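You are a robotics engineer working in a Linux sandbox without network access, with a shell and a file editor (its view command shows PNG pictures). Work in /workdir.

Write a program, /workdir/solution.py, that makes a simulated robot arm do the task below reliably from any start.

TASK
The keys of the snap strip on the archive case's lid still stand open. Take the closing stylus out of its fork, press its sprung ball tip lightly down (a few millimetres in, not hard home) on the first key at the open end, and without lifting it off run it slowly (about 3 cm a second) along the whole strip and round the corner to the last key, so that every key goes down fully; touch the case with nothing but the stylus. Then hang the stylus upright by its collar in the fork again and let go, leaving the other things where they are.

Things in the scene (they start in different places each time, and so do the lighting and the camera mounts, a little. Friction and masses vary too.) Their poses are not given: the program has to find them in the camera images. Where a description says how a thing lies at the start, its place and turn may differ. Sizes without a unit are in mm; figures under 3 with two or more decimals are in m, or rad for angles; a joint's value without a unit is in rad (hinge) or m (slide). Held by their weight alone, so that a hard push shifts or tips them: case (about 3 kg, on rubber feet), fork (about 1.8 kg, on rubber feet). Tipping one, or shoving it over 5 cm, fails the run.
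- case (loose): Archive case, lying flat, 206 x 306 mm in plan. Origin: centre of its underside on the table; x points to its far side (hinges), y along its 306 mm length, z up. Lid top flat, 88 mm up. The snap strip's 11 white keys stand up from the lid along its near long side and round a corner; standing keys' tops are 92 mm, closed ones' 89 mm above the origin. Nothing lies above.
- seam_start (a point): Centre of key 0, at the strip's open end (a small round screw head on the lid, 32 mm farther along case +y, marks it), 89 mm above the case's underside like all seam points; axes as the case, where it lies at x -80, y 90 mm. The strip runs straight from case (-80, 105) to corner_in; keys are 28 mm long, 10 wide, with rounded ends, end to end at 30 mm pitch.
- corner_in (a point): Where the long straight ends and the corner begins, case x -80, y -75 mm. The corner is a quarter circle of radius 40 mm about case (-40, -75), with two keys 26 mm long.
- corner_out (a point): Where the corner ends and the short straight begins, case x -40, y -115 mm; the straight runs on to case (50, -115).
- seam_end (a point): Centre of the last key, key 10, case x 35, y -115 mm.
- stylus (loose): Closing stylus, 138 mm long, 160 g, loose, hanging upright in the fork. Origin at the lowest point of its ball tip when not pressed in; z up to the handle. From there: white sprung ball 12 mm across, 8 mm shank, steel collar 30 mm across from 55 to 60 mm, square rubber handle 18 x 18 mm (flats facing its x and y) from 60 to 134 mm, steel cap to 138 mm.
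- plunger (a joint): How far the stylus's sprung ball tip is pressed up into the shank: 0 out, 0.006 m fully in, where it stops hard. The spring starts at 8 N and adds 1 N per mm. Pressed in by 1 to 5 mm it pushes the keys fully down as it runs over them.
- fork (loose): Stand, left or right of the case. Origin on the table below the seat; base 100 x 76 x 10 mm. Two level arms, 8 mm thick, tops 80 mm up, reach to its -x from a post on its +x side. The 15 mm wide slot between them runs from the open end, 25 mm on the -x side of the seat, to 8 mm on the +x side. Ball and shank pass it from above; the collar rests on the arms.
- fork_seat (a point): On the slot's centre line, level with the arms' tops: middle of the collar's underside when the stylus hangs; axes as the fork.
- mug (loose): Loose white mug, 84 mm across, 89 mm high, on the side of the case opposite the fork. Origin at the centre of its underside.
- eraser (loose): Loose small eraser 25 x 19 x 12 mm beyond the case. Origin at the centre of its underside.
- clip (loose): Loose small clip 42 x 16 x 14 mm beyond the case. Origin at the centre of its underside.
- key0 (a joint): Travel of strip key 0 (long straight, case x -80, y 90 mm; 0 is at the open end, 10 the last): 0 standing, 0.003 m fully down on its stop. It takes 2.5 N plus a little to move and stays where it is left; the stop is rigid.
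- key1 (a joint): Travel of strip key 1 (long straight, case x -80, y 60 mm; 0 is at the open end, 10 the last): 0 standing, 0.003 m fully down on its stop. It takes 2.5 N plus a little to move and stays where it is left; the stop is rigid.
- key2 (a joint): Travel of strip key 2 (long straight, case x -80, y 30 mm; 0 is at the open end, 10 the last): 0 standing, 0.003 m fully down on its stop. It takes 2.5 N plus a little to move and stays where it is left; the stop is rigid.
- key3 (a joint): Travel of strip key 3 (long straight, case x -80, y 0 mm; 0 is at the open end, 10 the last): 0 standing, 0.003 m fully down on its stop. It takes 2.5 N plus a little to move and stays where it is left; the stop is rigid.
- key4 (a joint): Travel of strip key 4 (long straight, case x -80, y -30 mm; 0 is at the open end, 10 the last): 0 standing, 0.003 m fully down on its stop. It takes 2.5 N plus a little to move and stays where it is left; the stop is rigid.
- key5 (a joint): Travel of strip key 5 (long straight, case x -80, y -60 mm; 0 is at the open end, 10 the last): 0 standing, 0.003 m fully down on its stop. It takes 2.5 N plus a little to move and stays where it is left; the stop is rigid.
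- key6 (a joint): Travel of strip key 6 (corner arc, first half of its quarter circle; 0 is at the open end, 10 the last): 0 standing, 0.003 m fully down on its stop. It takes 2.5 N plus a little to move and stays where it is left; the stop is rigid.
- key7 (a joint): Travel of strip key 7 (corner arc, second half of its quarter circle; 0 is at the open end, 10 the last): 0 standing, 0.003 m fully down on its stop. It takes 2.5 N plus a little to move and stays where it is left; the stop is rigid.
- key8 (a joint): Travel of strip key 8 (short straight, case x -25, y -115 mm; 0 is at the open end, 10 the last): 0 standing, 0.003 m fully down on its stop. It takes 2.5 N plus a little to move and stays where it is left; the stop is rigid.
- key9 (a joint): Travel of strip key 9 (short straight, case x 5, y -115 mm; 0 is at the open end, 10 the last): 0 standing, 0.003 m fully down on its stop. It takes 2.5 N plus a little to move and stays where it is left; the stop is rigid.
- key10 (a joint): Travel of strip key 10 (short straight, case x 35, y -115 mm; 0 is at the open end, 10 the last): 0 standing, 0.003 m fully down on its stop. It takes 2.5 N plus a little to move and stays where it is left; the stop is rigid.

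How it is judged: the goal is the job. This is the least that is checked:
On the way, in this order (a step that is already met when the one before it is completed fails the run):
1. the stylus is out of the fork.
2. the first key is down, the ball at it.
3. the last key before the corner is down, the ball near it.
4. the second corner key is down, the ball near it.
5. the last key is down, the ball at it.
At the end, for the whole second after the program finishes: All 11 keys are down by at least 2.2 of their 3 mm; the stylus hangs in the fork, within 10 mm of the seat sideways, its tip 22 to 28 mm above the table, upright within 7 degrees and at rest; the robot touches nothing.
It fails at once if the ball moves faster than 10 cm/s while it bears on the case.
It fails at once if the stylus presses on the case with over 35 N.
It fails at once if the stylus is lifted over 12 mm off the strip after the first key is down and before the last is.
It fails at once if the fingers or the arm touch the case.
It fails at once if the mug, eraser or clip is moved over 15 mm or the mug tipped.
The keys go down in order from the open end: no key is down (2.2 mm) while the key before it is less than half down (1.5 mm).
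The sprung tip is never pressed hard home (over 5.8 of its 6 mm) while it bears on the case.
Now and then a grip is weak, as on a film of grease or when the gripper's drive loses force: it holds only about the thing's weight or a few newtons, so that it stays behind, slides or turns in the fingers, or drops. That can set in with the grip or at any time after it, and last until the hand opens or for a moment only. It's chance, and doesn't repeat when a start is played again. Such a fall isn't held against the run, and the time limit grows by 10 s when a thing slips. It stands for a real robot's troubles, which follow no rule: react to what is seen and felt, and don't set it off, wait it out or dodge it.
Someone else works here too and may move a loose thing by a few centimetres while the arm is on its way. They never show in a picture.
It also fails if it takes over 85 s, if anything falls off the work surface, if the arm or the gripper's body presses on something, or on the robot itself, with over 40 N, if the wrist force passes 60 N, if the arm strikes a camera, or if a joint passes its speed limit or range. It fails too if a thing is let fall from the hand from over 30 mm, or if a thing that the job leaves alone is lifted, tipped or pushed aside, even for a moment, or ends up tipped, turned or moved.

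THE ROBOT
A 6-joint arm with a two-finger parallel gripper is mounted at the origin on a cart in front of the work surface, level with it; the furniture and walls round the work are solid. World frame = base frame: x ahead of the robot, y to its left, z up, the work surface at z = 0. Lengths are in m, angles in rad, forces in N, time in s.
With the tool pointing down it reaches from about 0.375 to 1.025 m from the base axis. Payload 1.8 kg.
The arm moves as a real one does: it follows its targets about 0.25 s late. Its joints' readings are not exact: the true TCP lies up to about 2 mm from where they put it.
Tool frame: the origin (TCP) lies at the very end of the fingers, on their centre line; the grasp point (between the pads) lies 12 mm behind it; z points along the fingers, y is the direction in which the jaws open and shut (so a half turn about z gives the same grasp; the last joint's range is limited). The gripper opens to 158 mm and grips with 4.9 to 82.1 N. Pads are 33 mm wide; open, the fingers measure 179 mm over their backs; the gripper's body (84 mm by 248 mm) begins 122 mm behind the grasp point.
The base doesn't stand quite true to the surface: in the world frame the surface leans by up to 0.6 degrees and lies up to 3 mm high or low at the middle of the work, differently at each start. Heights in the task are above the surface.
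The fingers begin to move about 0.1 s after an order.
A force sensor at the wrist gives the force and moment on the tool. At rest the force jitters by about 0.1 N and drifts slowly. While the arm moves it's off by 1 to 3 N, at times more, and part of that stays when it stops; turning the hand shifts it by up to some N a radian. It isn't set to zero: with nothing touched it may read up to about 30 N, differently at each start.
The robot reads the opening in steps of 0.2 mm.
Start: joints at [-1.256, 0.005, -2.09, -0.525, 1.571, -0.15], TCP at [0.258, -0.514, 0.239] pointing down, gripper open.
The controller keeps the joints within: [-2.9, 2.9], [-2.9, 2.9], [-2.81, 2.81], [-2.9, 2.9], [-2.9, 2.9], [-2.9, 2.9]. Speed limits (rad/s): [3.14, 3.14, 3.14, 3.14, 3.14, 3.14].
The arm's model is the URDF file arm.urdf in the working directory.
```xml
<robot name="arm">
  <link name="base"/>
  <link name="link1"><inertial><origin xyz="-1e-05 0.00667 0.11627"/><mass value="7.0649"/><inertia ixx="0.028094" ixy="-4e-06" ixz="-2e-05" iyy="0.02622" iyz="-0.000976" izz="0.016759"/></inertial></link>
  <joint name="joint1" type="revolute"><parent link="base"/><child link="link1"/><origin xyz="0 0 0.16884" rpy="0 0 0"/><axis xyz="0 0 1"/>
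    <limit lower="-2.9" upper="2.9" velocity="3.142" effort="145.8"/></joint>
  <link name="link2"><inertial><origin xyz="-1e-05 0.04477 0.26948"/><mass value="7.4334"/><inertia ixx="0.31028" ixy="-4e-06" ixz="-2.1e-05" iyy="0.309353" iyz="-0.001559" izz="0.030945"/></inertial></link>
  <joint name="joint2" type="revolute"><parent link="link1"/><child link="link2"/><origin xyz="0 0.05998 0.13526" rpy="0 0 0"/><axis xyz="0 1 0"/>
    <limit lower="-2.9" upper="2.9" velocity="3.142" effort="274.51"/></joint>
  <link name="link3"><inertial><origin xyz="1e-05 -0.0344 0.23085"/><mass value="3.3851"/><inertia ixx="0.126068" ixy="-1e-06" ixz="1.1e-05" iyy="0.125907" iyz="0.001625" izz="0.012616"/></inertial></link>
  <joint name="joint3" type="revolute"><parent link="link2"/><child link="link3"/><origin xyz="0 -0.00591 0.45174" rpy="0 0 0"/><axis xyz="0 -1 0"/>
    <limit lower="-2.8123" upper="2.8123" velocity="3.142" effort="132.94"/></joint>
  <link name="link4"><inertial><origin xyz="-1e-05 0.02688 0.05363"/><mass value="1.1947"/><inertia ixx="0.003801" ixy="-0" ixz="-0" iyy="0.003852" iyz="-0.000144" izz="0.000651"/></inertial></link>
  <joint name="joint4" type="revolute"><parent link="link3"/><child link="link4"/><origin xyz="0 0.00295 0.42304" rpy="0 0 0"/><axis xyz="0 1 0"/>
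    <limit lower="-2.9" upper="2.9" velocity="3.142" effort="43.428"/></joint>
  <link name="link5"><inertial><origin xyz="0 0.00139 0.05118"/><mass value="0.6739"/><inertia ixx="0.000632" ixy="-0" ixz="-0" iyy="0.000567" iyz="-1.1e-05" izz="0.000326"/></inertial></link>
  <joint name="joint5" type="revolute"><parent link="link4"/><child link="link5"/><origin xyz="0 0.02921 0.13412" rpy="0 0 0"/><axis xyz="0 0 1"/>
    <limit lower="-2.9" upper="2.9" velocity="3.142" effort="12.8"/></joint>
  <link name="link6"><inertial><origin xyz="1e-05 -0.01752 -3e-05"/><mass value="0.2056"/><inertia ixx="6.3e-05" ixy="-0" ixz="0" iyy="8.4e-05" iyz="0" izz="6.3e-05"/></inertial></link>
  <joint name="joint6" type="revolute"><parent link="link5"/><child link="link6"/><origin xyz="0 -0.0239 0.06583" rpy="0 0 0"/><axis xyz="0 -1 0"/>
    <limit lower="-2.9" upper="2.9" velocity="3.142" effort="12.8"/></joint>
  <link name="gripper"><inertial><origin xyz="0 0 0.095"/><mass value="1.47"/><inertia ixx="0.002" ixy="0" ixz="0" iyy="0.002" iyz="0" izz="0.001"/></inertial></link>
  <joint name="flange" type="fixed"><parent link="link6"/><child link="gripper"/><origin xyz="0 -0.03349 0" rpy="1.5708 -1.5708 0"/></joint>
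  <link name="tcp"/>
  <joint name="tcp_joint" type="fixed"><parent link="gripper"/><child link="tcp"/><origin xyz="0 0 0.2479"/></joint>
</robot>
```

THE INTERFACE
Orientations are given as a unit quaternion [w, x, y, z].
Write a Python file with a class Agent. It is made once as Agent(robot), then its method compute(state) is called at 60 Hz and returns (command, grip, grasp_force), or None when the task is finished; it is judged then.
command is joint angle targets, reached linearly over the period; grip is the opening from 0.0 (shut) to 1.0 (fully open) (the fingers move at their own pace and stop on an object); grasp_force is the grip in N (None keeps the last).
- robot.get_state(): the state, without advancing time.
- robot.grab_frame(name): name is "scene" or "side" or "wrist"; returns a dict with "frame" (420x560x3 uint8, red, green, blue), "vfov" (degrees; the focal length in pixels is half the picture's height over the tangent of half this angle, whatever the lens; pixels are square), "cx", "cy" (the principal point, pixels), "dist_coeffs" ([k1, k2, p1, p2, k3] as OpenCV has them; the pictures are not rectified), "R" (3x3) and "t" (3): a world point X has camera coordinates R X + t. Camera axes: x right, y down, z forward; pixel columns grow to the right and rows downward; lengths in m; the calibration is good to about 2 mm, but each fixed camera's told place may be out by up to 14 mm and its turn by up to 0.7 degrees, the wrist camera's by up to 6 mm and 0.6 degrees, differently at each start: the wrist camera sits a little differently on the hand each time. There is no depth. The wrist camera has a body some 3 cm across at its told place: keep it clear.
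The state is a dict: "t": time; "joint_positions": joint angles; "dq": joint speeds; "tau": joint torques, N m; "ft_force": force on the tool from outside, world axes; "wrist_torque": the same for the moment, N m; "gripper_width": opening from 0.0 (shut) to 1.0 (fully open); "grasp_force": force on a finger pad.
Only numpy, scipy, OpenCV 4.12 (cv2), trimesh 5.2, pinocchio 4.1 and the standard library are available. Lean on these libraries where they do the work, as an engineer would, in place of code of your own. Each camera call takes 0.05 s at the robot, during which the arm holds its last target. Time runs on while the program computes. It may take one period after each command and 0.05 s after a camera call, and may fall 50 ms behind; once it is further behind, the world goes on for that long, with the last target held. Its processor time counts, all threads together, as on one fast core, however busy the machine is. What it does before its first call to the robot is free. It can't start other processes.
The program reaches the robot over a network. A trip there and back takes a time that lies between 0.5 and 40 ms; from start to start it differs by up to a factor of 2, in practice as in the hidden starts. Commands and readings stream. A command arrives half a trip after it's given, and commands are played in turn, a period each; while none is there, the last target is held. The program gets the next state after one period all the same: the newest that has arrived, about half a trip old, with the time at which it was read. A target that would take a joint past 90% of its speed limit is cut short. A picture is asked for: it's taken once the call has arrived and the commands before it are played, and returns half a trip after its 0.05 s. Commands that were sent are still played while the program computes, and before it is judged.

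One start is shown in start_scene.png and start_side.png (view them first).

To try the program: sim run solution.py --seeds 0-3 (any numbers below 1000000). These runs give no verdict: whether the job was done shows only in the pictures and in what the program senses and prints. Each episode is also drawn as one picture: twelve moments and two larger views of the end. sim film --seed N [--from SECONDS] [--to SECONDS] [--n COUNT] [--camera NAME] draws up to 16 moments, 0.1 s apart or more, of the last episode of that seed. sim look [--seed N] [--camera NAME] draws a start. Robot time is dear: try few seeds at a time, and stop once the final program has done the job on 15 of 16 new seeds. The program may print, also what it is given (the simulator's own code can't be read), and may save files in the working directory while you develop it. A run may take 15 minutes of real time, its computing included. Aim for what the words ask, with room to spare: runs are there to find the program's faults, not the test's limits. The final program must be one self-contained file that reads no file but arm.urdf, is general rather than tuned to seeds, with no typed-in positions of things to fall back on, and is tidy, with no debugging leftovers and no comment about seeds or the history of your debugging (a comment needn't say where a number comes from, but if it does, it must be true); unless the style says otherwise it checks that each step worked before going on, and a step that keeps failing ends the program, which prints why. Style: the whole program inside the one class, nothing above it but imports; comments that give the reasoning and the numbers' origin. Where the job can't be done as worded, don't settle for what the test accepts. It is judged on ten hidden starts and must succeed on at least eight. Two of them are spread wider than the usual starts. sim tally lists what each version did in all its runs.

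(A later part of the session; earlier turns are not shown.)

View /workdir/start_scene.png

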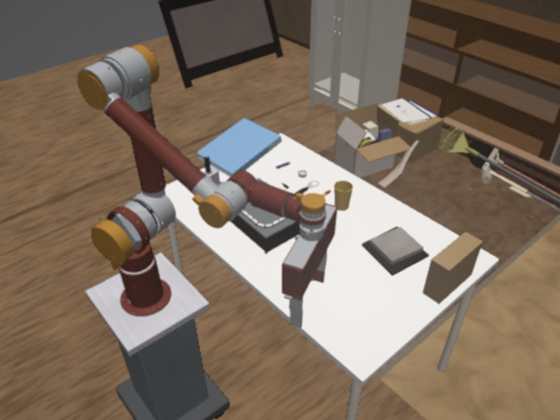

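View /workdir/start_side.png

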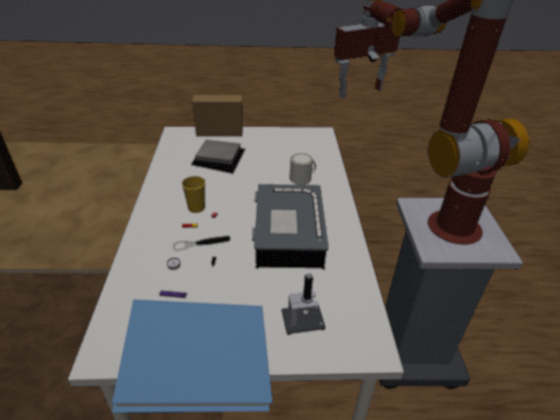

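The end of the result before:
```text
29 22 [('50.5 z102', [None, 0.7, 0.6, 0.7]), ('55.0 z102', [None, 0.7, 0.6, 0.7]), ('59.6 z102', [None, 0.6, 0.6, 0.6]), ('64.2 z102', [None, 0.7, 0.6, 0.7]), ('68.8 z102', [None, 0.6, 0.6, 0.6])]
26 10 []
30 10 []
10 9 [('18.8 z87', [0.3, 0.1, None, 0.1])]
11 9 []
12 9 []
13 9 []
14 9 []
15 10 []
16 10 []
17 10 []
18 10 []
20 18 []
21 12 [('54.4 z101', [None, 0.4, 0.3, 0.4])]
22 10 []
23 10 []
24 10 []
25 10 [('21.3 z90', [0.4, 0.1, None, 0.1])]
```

```bash
cd /workdir && python3 - <<'E'
s=open('solution.py').read()
a='''            fork = self.find_fork(view)
            if fork is not None:
                self.fork = fork
'''
b='''            fork = self.find_fork(view)
            if fork is None:
                fork, _ = self.fit_fork(view, self.fork, hidden=True)
            if fork is not None:
                self.fork = fork
'''
assert s.count(a)==1; open('solution.py','w').write(s.replace(a,b))
E
python3 chk.py && awk 'length>120' solution.py && sim run solution.py --seeds 111-114 | cut -c1-260
```

```text
undefined set() unused ['compute']
seed 111: ran (58.48 s, 1.87 s of it while the program computed)
  peaks (forces smoothed over 0.04 s; joint_speed as a share of its limit): {'wrist_N': 11.3, 'joint_speed': 0.64}
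  printed:
     56.8 s  done: all keys are seen down and the stylus hangs in the fork
seed 112: ran (59.03 s, 1.86 s of it while the program computed)
  peaks (forces smoothed over 0.04 s; joint_speed as a share of its limit): {'wrist_N': 10.89, 'joint_speed': 0.65}
  printed:
     57.4 s  done: all keys are seen down and the stylus hangs in the fork
seed 113: ran (57.08 s, 1.65 s of it while the program computed)
  peaks (forces smoothed over 0.04 s; joint_speed as a share of its limit): {'wrist_N': 11.84, 'joint_speed': 0.62}
  printed:
     55.4 s  done: all keys are seen down and the stylus hangs in the fork
seed 114: ran (75.67 s, 2.34 s of it while the program computed)
  peaks (forces smoothed over 0.04 s; joint_speed as a share of its limit): {'wrist_N': 12.0, 'joint_speed': 0.59}
  printed:
     22.3 s  the grip did not hold; gripping again
     29.0 s  the stylus has slipped in the fingers
     31.9 s  the grip did not hold; gripping again
     74.0 s  done: all keys are seen down and the stylus hangs in the fork
seed 111 drawn, picture: /workdir/pics/film_49_111.png
seed 112 drawn, picture: /workdir/pics/film_49_112.png
seed 113 drawn, picture: /workdir/pics/film_49_113.png
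seed 114 drawn, picture: /workdir/pics/film_49_114.png
4 run
```

```bash
cd /workdir && sim film --seed 114 --from 17.5 --to 32.5 --n 16 --camera wrist
```

View /workdir/pics/part_5_114.png

```text
picture: /workdir/pics/part_5_114.png
```

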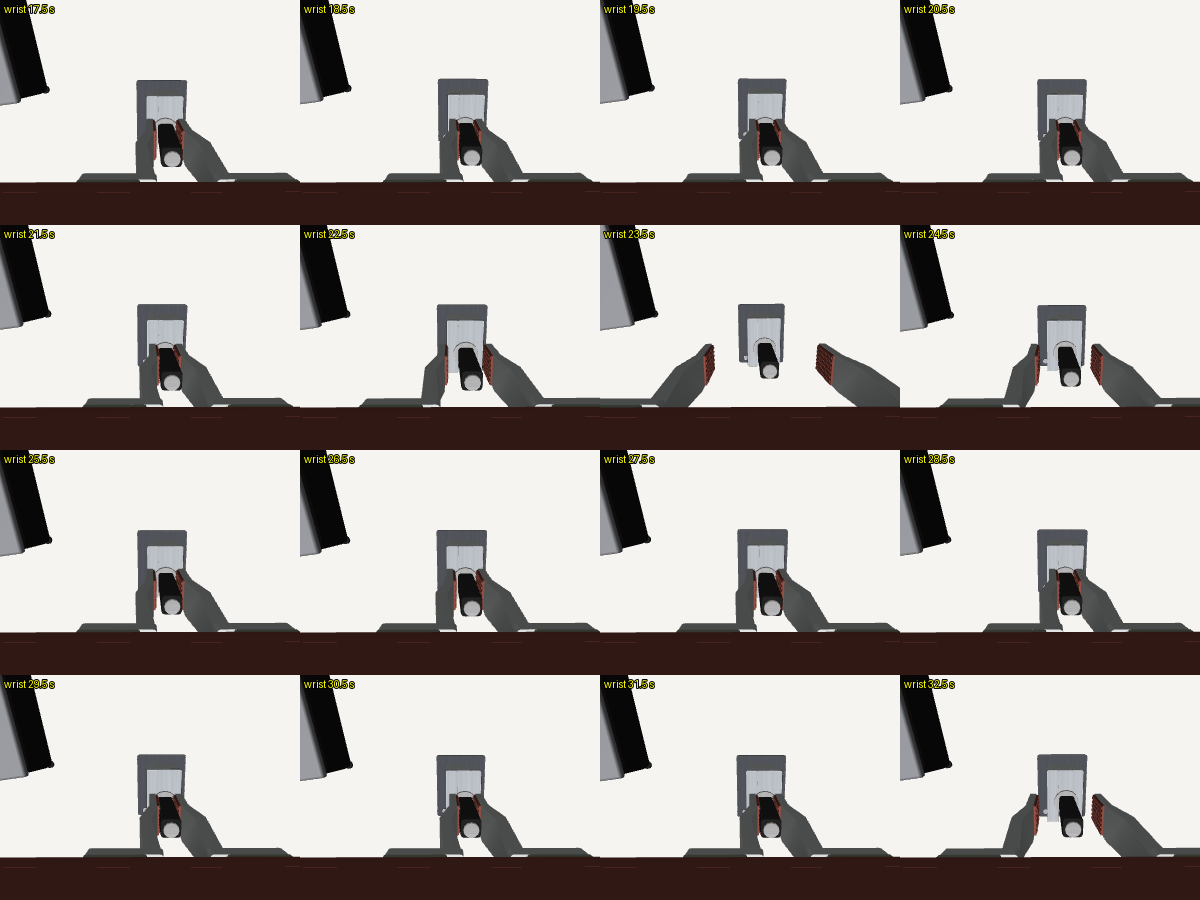

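```bash
cd /workdir && cat solution.py tail.py > dev.py && sim run dev.py --seeds 114 | cut -c1-200; python3 pl.py 31 16 33;python3 scan.py 31
```

View /workdir/p.png

```text
seed 114: ran (57.56 s, 1.77 s of it while the program computed)
  peaks (forces smoothed over 0.04 s; joint_speed as a share of its limit): {'wrist_N': 11.53, 'joint_speed': 0.59}
  printed:
    d/r031.pkl
     55.8 s  .. hanging [[-0.0003, 0.0095], [0.001, -0.0034]]
     55.8 s  done: all keys are seen down and the stylus hangs in the fork
seed 114 drawn, picture: /workdir/pics/film_50_114.png
1 run
31 grips [18.6] dips []
```

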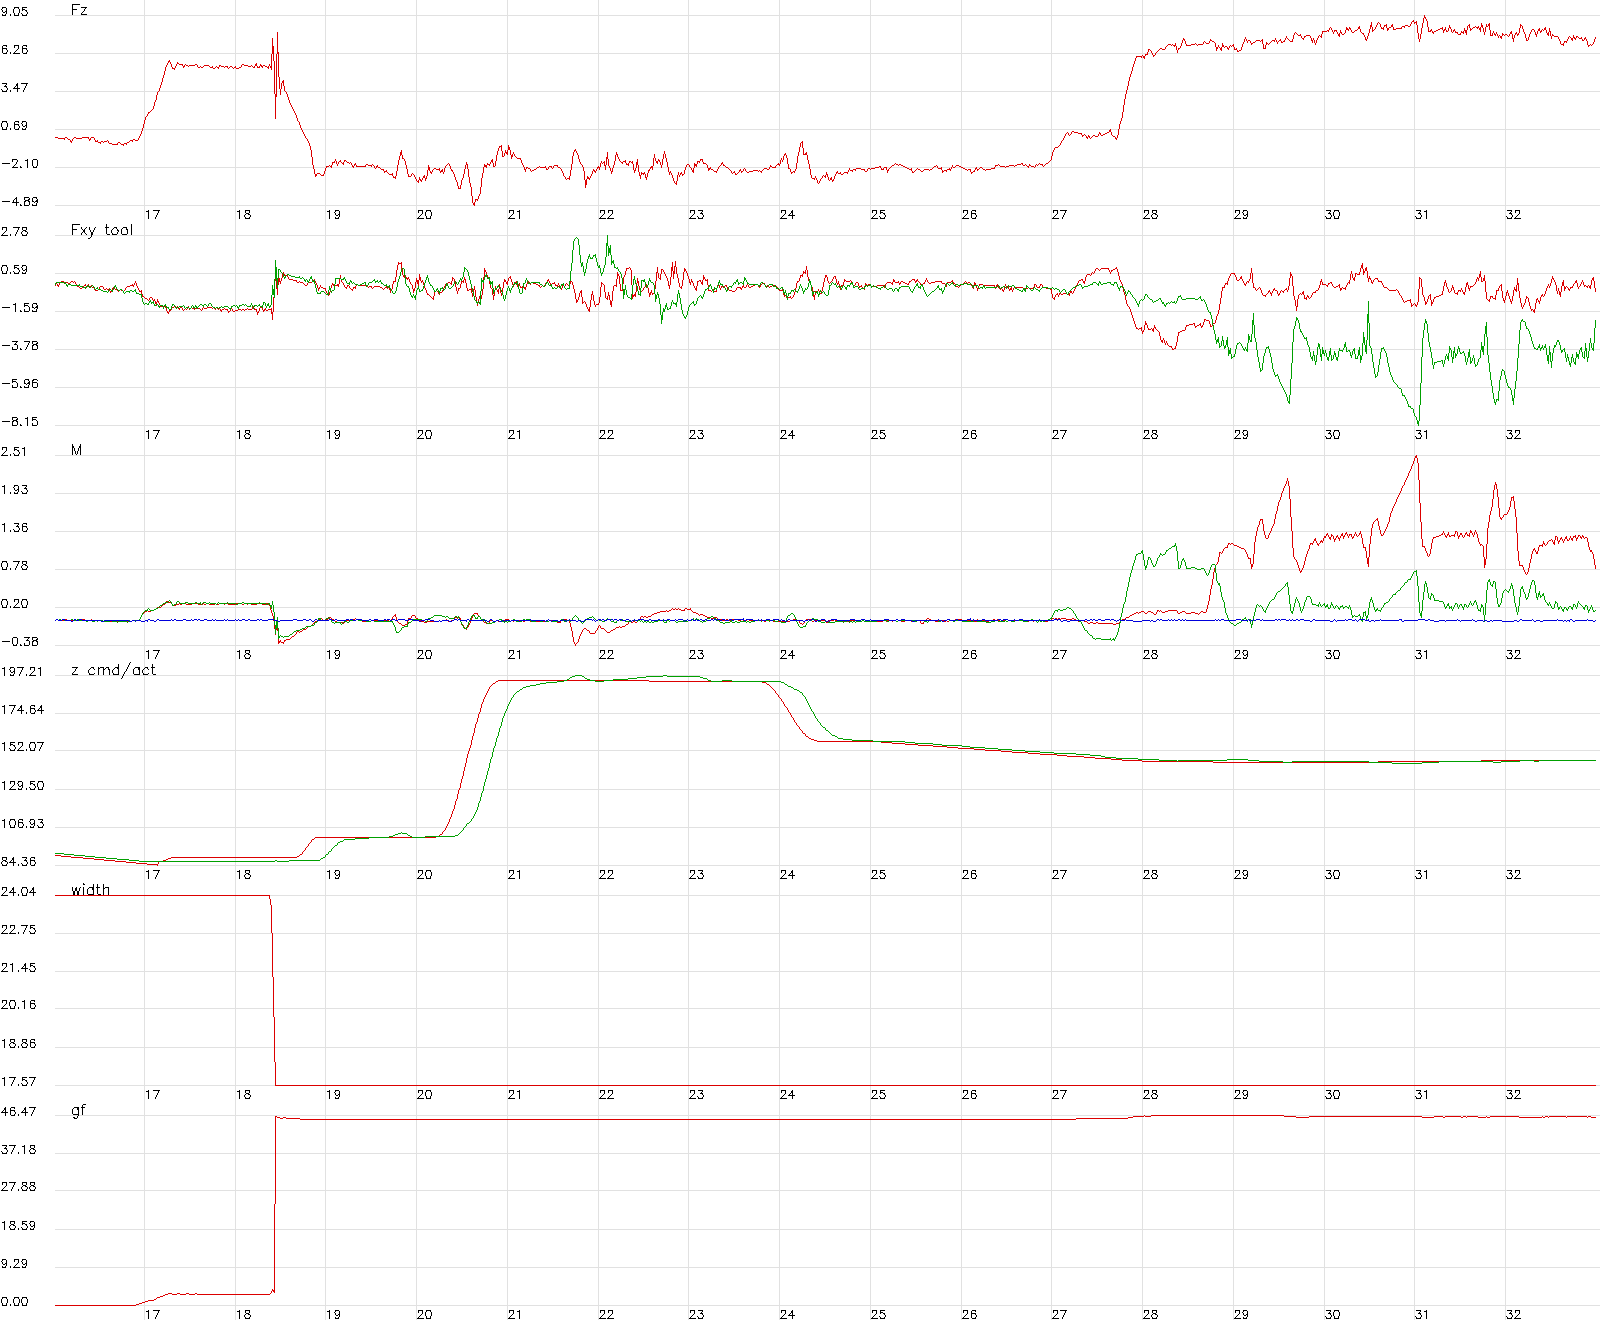

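```bash
cd /workdir && cat > t26.py <<'E'
from lib import *
import sys
for n in map(int,sys.argv[1:]):
    try: L=load(n)['log']
    except Exception: continue
    o=np.array([l['opening'] for l in L]);k=np.flatnonzero(o<.001)
    if not len(k): continue
    k=k[0];j=np.flatnonzero(o[:k]>.03)[-1];F=np.array([l['ft_force'] for l in L]);z=np.array([l['hand'][2,3] for l in L])*1e3;zc=np.array([l['target'][2,3] for l in L])*1e3
    f0=F[j+5:j+13].mean(0);c=j+np.flatnonzero(F[j:k,2]-f0[2]>1.2)[0];zero=F[k+10:k+20].mean(0)
    print(n,'Fz at closing %.1f'%(F[k,2]-f0[2]),'gap %.1f'%(z[k]-z[c]),'cmd-act %.1f'%(zc[k]-z[k]),'lift dF %.1f'%np.linalg.norm(F[k+22:k+60]-zero,axis=1).max(),'t %.1f'%(L[k]['t']-L[c]['t']))
E
python3 t26.py 14 15 16 17 18 20 21 22 23 24 25 26 27 28 29 30 31
```

```text
14 Fz at closing 0.7 gap 1.5 cmd-act 0.9 lift dF 2.1 t 1.2
15 Fz at closing 0.3 gap 1.4 cmd-act 0.9 lift dF 2.1 t 1.3
16 Fz at closing -0.8 gap 1.4 cmd-act 0.9 lift dF 3.0 t 1.2
17 Fz at closing 0.3 gap 1.4 cmd-act 0.9 lift dF 3.2 t 1.2
18 Fz at closing -0.0 gap 1.6 cmd-act 0.8 lift dF 2.8 t 1.3
20 Fz at closing 0.1 gap 1.5 cmd-act 0.9 lift dF 2.5 t 1.3
21 Fz at closing -0.0 gap 2.0 cmd-act 0.4 lift dF 2.1 t 1.2
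22 Fz at closing 0.3 gap 1.5 cmd-act 0.9 lift dF 3.3 t 1.2
23 Fz at closing 0.1 gap 1.3 cmd-act 1.0 lift dF 2.7 t 1.2
24 Fz at closing -0.2 gap 1.5 cmd-act 0.9 lift dF 1.8 t 1.2
25 Fz at closing -0.7 gap 1.2 cmd-act 1.1 lift dF 1.8 t 1.3
26 Fz at closing 0.5 gap 1.4 cmd-act 0.9 lift dF 2.8 t 1.3
27 Fz at closing 0.4 gap 1.4 cmd-act 0.9 lift dF 2.4 t 1.3
28 Fz at closing 0.5 gap 1.4 cmd-act 0.9 lift dF 2.8 t 1.3
29 Fz at closing 0.2 gap 1.5 cmd-act 0.9 lift dF 2.9 t 1.3
30 Fz at closing 0.0 gap 1.4 cmd-act 0.9 lift dF 1.7 t 1.2
31 Fz at closing 5.2 gap -0.3 cmd-act 2.6 lift dF 6.7 t 1.3
```

```bash
cd /workdir && python3 - <<'E'
s=open('solution.py').read()
def rep(a,b):
    global s
    assert s.count(a)==1,a; s=s.replace(a,b)
rep('''        yield from self.rise(self.COLLAR_GAP)
''','''        # Joint friction can swallow so small a step back, so go well clear and come down again.
        yield from self.rise(0.008, settle=False)
        yield from self.wait(0.25)
        yield from self.rise(self.COLLAR_GAP - 0.008)
''')
rep('''self.DOWN @ self.pose(z=-self.COLLAR_TOP - self.COLLAR_GAP), False''','''self.DOWN @ self.pose(z=self.hanging_z - self.hand()[2, 3]), False''')
rep("COLLAR_GAP = 0.0025","COLLAR_GAP = 0.002")
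open('solution.py','w').write(s)
E
python3 chk.py && cat solution.py tail.py > dev.py && sim run dev.py --seeds 114-115 | cut -c1-200; python3 t26.py 32 33; python3 pl3.py 31 32 33
```

```text
undefined set() unused ['compute']
seed 114: stopped at 84.51 s: the program stopped with an error, or used up its computing time (84.51 s, 1.34 s of it while the program computed)
  peaks (forces smoothed over 0.04 s; joint_speed as a share of its limit): {'wrist_N': 11.41, 'joint_speed': 0.59}
  printed:
    Traceback (most recent call last):
      File "/workdir/dev.py", line 1035, in compute
        if r is None or 84.5<st['t']<84.53: s._dump()
                                            ~~~~~~~^^
      File "/workdir/dev.py", line 1022, in _dump
        pickle.dump(dict(log=s._log,views=s._views,raw=s._raw),open(s._name,'wb'))
        ~~~~~~~~~~~^^^^^^^^^^^^^^^^^^^^^^^^^^^^^^^^^^^^^^^^^^^^^^^^^^^^^^^^^^^^^^^
    OSError: [Errno 27] File too large
    d/r032.pkl
     38.3 s  the stylus has slipped in the fingers
     38.3 s  .. held [ -3.2   1.7 -60. ] pitch 2.2
     38.3 s  the grip has given way on the strip
     39.0 s  .. held [ -6.5   1.  -60. ] pitch 4.3
     39.6 s  gripping afresh on the strip
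     46.7 s  keys [ 9 10] are not seen to be down
     56.2 s  keys [ 9 10] are not seen to be down
     65.7 s  keys [ 9 10] are not seen to be down
     74.9 s  keys [ 9 10] are not seen to be down
seed 115: ran (66.91 s, 1.71 s of it while the program computed)
  peaks (forces smoothed over 0.04 s; joint_speed as a share of its limit): {'wrist_N': 11.33, 'joint_speed': 0.62}
  printed:
    d/r033.pkl
     44.4 s  keys [ 9 10] are not seen to be down
     65.1 s  .. hanging [[0.0022, 0.0016], [0.0015, -0.0013]]
     65.1 s  done: all keys are seen down and the stylus hangs in the fork
seed 114 drawn, picture: /workdir/pics/film_52_114.png
seed 115 drawn, picture: /workdir/pics/film_52_115.png
2 run
33 Fz at closing -0.4 gap 1.8 cmd-act 0.0 lift dF 3.1 t 1.5
31 t0 26.4 lat -1.7 2.6 Fz 8.7 10.8 v 25.5 drag 4.0 peaks [70, 84, 58, 91, 77, 67, 79, 75, 89, 71, 69, 60, 60, 75, 71, 71]
Traceback (most recent call last):
  File "/workdir/pl3.py", line 6, in <module>
    D=load(n);L=D['log'];t=np.array([l['t'] for l in L]);F=np.array([l['ft_force'] for l in L])
  File "/workdir/lib.py", line 7, in load
    def load(n): return pickle.load(open('d/r%03d.pkl'%n,'rb'))
                        ~~~~~~~~~~~^^^^^^^^^^^^^^^^^^^^^^^^^^^^
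_pickle.UnpicklingError: pickle data was truncated
```

```bash
cd /workdir && python3 pl3.py 33 31; cp p.png p3.png; python3 pl.py 33 26 56; python3 t20.py 33; sim film --seed 114 --from 34 --to 57 --n 16 --camera wrist; ls -la d | tail -4
```

View /workdir/p3.png

View /workdir/p.png

View /workdir/pics/part_6_114.png

```text
33 t0 26.8 lat -1.4 1.9 Fz 8.7 10.6 v 25.6 drag 2.9 peaks [63, 64, 64, 85, 69, 83, 63, 75, 66, 73, 65, 67, 60, 64, 63, 66]
31 t0 26.4 lat -1.7 2.6 Fz 8.7 10.8 v 25.5 drag 4.0 peaks [70, 84, 58, 91, 77, 67, 79, 75, 89, 71, 69, 60, 60, 75, 71, 71]
run 33
19.0 [1.87 0.49] [ -1.5   0.4 -60. ] pitch 0.93
19.7 [-0.49 -0.26] [ -1.8   0.2 -63. ] pitch 0.57
21.6 [-0.67 -0.49] [ -1.7   0.3 -63.4] pitch 0.52
24.6 [-0.31  0.13] [ -1.7   0.2 -62.4] pitch 0.58
26.0 [0.05 0.25] [ -2.    0.2 -61.8] pitch 0.77
26.3 [-0.2   0.28] [ -1.8   0.2 -62.3] pitch 0.59
26.6 [0.05 0.39] [ -1.9   0.2 -61.6] pitch 0.74
27.0 [-0.11  0.37] [ -1.8   0.2 -62.1] pitch 0.62
27.3 [-0.13  0.25] [ -1.9   0.2 -62.2] pitch 0.65
27.6 [-0.43 -0.01] [ -1.7   0.2 -62.6] pitch 0.55
27.9 [-0.55  0.33] [ -1.5   0.1 -62.8] pitch 0.36
28.2 [0.86 0.09] [ -2.8   0.6 -60.8] pitch 1.29
28.9 [ 0.03 -0.51] [ -2.3   0.2 -62.2] pitch 0.97
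31.6 [-0.01  0.14] [ -2.    1.7 -62.2] pitch 0.74
35.4 [-0.24  0.09] [ -1.8   1.7 -62.5] pitch 0.62
38.7 [-0.36  0.02] [ -1.8   1.8 -62.9] pitch 0.54
41.5 [-0.31 -0.21] [ -1.9   0.2 -62.6] pitch 0.67
43.1 [-0.06  0.2 ] [ -1.9   0.2 -62.1] pitch 0.71
44.4 [-0.25  0.14] [ -1.8   0.2 -62.4] pitch 0.60
45.4 [-0.45  0.02] [ -1.7   0.1 -62.8] pitch 0.51
46.3 [0.07 0.24] [ -2.    0.3 -61.9] pitch 0.77
46.7 [-0.37  0.01] [ -1.8   0.2 -62.8] pitch 0.55
47.0 [-0.47 -0.07] [ -1.7   0.2 -62.9] pitch 0.52
47.3 [-0.02  0.66] [ -1.8   0.1 -61.8] pitch 0.60
47.6 [-0.21  0.35] [ -1.8   0.2 -62.4] pitch 0.56
47.9 [-0.05  0.26] [ -1.9   0.2 -62. ] pitch 0.70
48.2 [-0.51  0.  ] [ -1.7   0.3 -62.9] pitch 0.48
48.5 [-0.26  0.15] [ -1.8   0.2 -62.3] pitch 0.61
49.2 [-0.21  0.27] [ -1.8   0.1 -62.1] pitch 0.61
51.1 [-0.08 -0.23] [ -2.1   0.2 -62.3] pitch 0.82
52.8 [-0.17  0.16] [ -1.8   0.2 -62.1] pitch 0.66
54.0 [-0.33  0.01] [ -1.8   0.2 -62.6] pitch 0.59
54.8 [-0.31 -0.34] [ -2.    0.1 -62.7] pitch 0.71
57.0 [-0.08  0.03] [ -2.    0.3 -62.2] pitch 0.75
58.6 [-0.39  0.28] [ -1.6   0.1 -62.5] pitch 0.48
60.5 [-0.18  0.06] [ -1.9   0.3 -62.4] pitch 0.66
picture: /workdir/pics/part_6_114.png
-rw-r--r-- 1 agent agent 34897767 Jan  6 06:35 r030.pkl
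-rw-r--r-- 1 agent agent 34852602 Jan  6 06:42 r031.pkl
-rw-r--r-- 1 agent agent 67108864 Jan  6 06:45 r032.pkl
-rw-r--r-- 1 agent agent 45660874 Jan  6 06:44 r033.pkl
```

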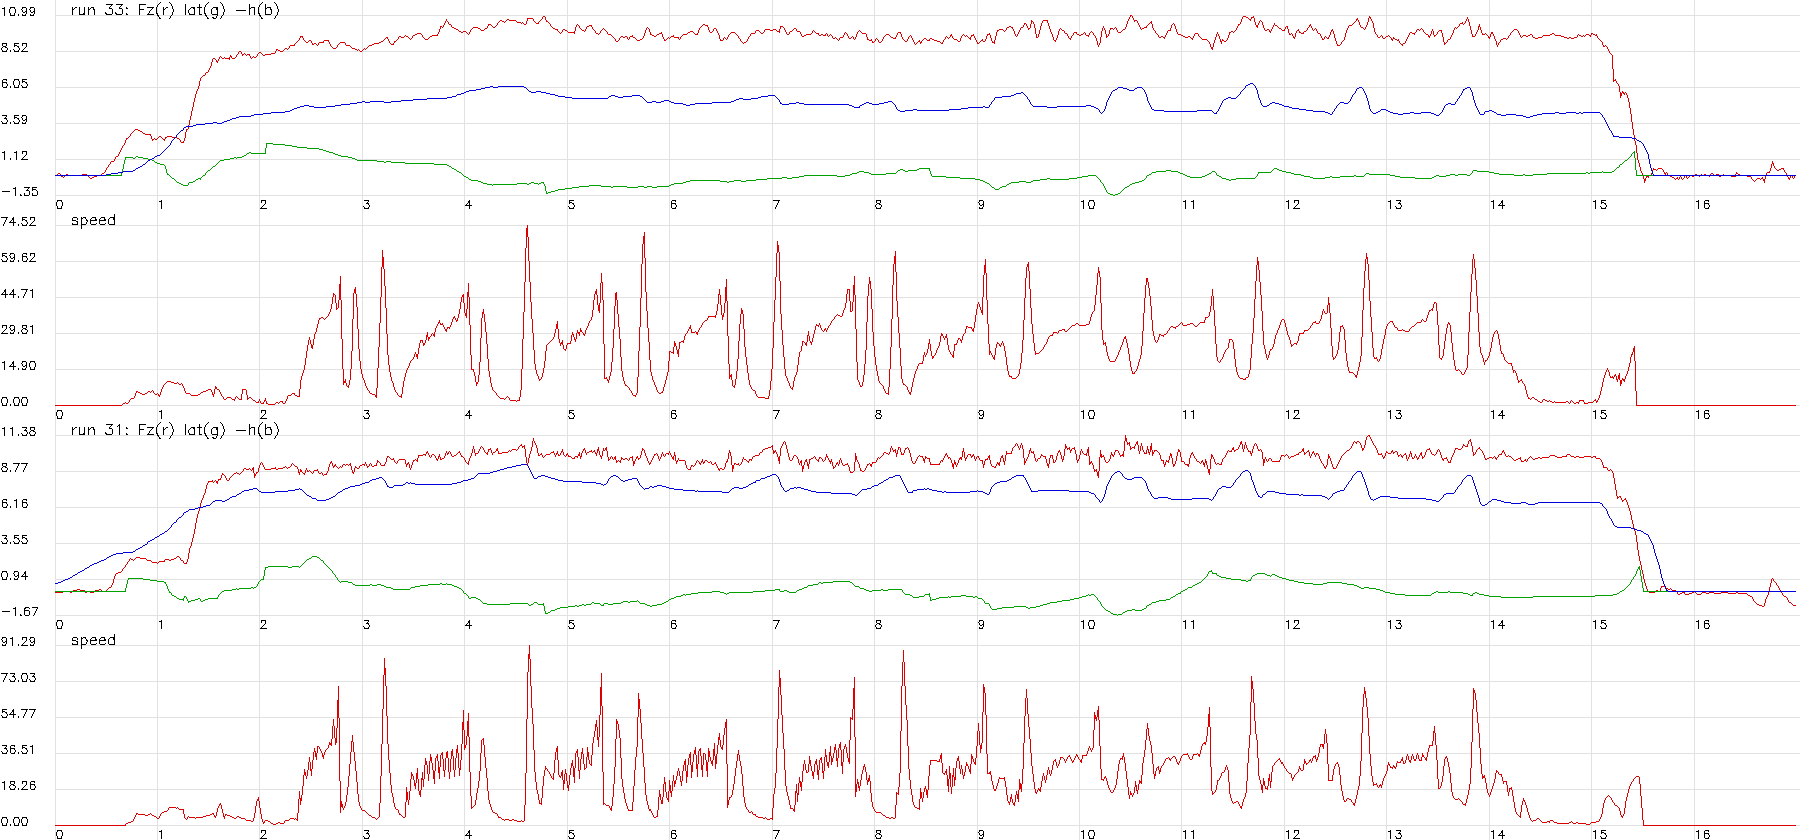

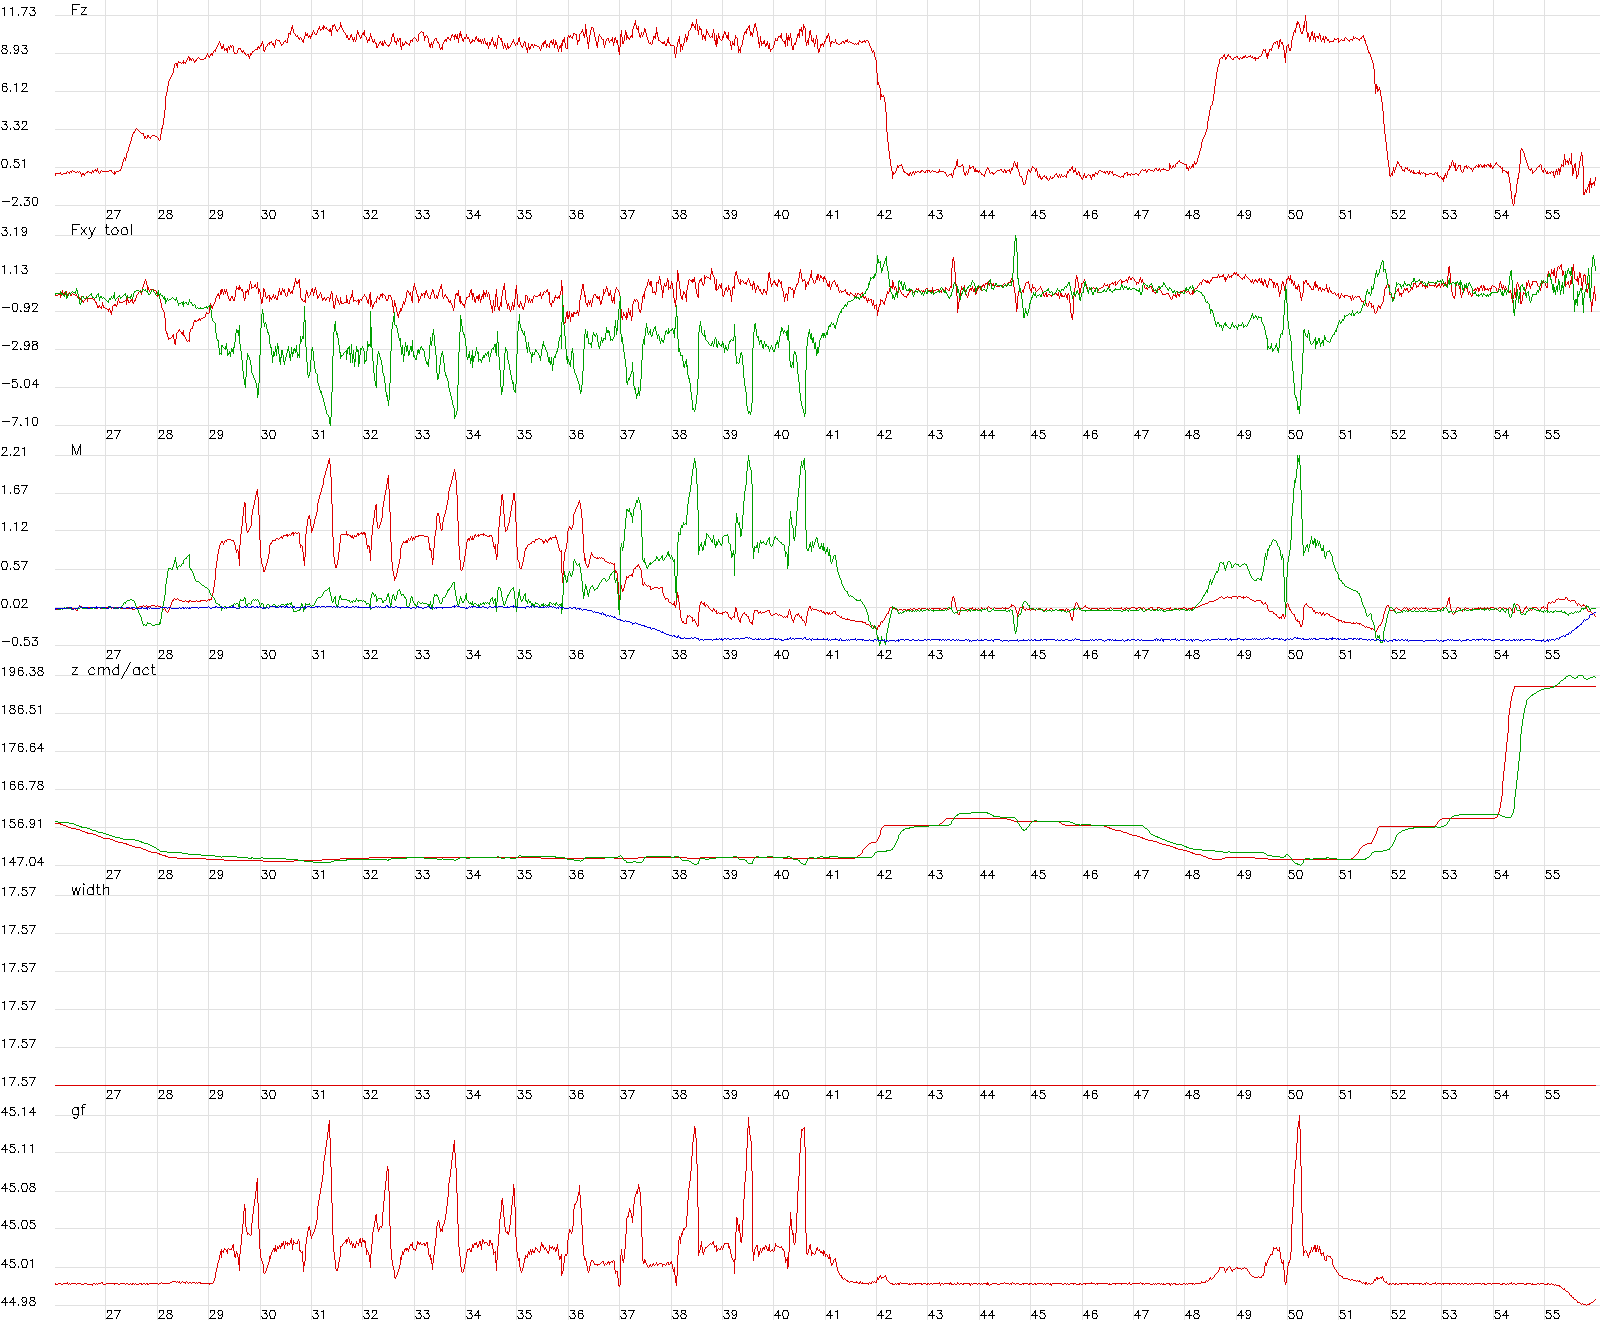

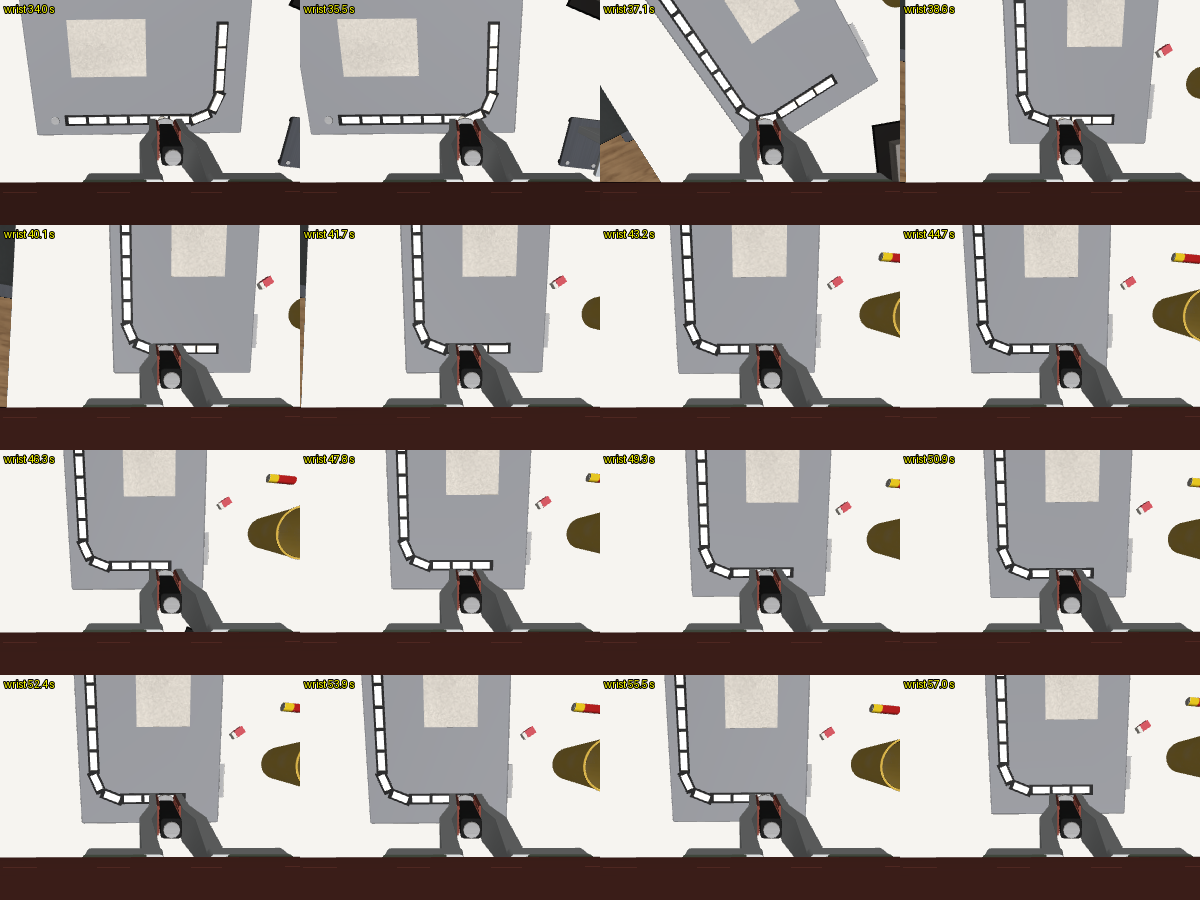

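```bash
cd /workdir && rm d/r032.pkl; touch d/r032.pkl; cat > t27.py <<'E'
from lib import *
import sys
ims=[]
for n in map(int,sys.argv[1:]):
    for v in load(n)['views']:
        if v['held'] is None or not v['closed'][:6].all(): continue
        a,w=at(v);p=(np.linalg.inv(a.over(a.KEY_AT[-1],0))@w.hand@a.held)[:3,3]*1e3
        if not(-30<p[0]<-8 and abs(p[1])<40 and p[2]<12): continue
        s=a.find_keys(w);m=a.clear_of(w,a.in_the_way(w))
        print(n,'%.1f'%v['t'],p.round(1),None if s is None else s.index,[int(a.key_is_down(w,k)) for k in range(6,11)])
        im=cv2.cvtColor(v['gray'],cv2.COLOR_GRAY2BGR);im[m==0,0]//=2;ims.append(cv2.resize(im[170:290,220:380],None,fx=3,fy=3))
grid(ims[:8],4)
E
python3 t27.py 33 31 30 29 26
```

View /workdir/m.png

```text
33 44.4 [-12.3  -0.1   6.2] [3 4 5 6 7 8] [1, 1, 1, 1, 1]
33 45.4 [-12.   29.9   5. ] [3 4 5 6 7] [1, 1, 1, 1, 1]
33 54.0 [-12.3  -0.3   7. ] [ 3  4  5  6  7  8  9 10] [1, 1, 1, 1, 1]
31 43.9 [-12.1  -0.1   6.2] [ 3  4  5  6  7  8  9 10] [1, 1, 1, 1, 1]
30 44.8 [-11.9   0.1   5.9] [ 3  4  5  6  7  8  9 10] [1, 1, 1, 1, 1]
29 45.4 [-12.    0.    5.9] [ 3  4  5  6  7  8  9 10] [1, 1, 1, 1, 1]
26 45.2 [-12.   0.   6.] [ 3  4  5  6  7  8  9 10] [1, 1, 1, 1, 1]
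```

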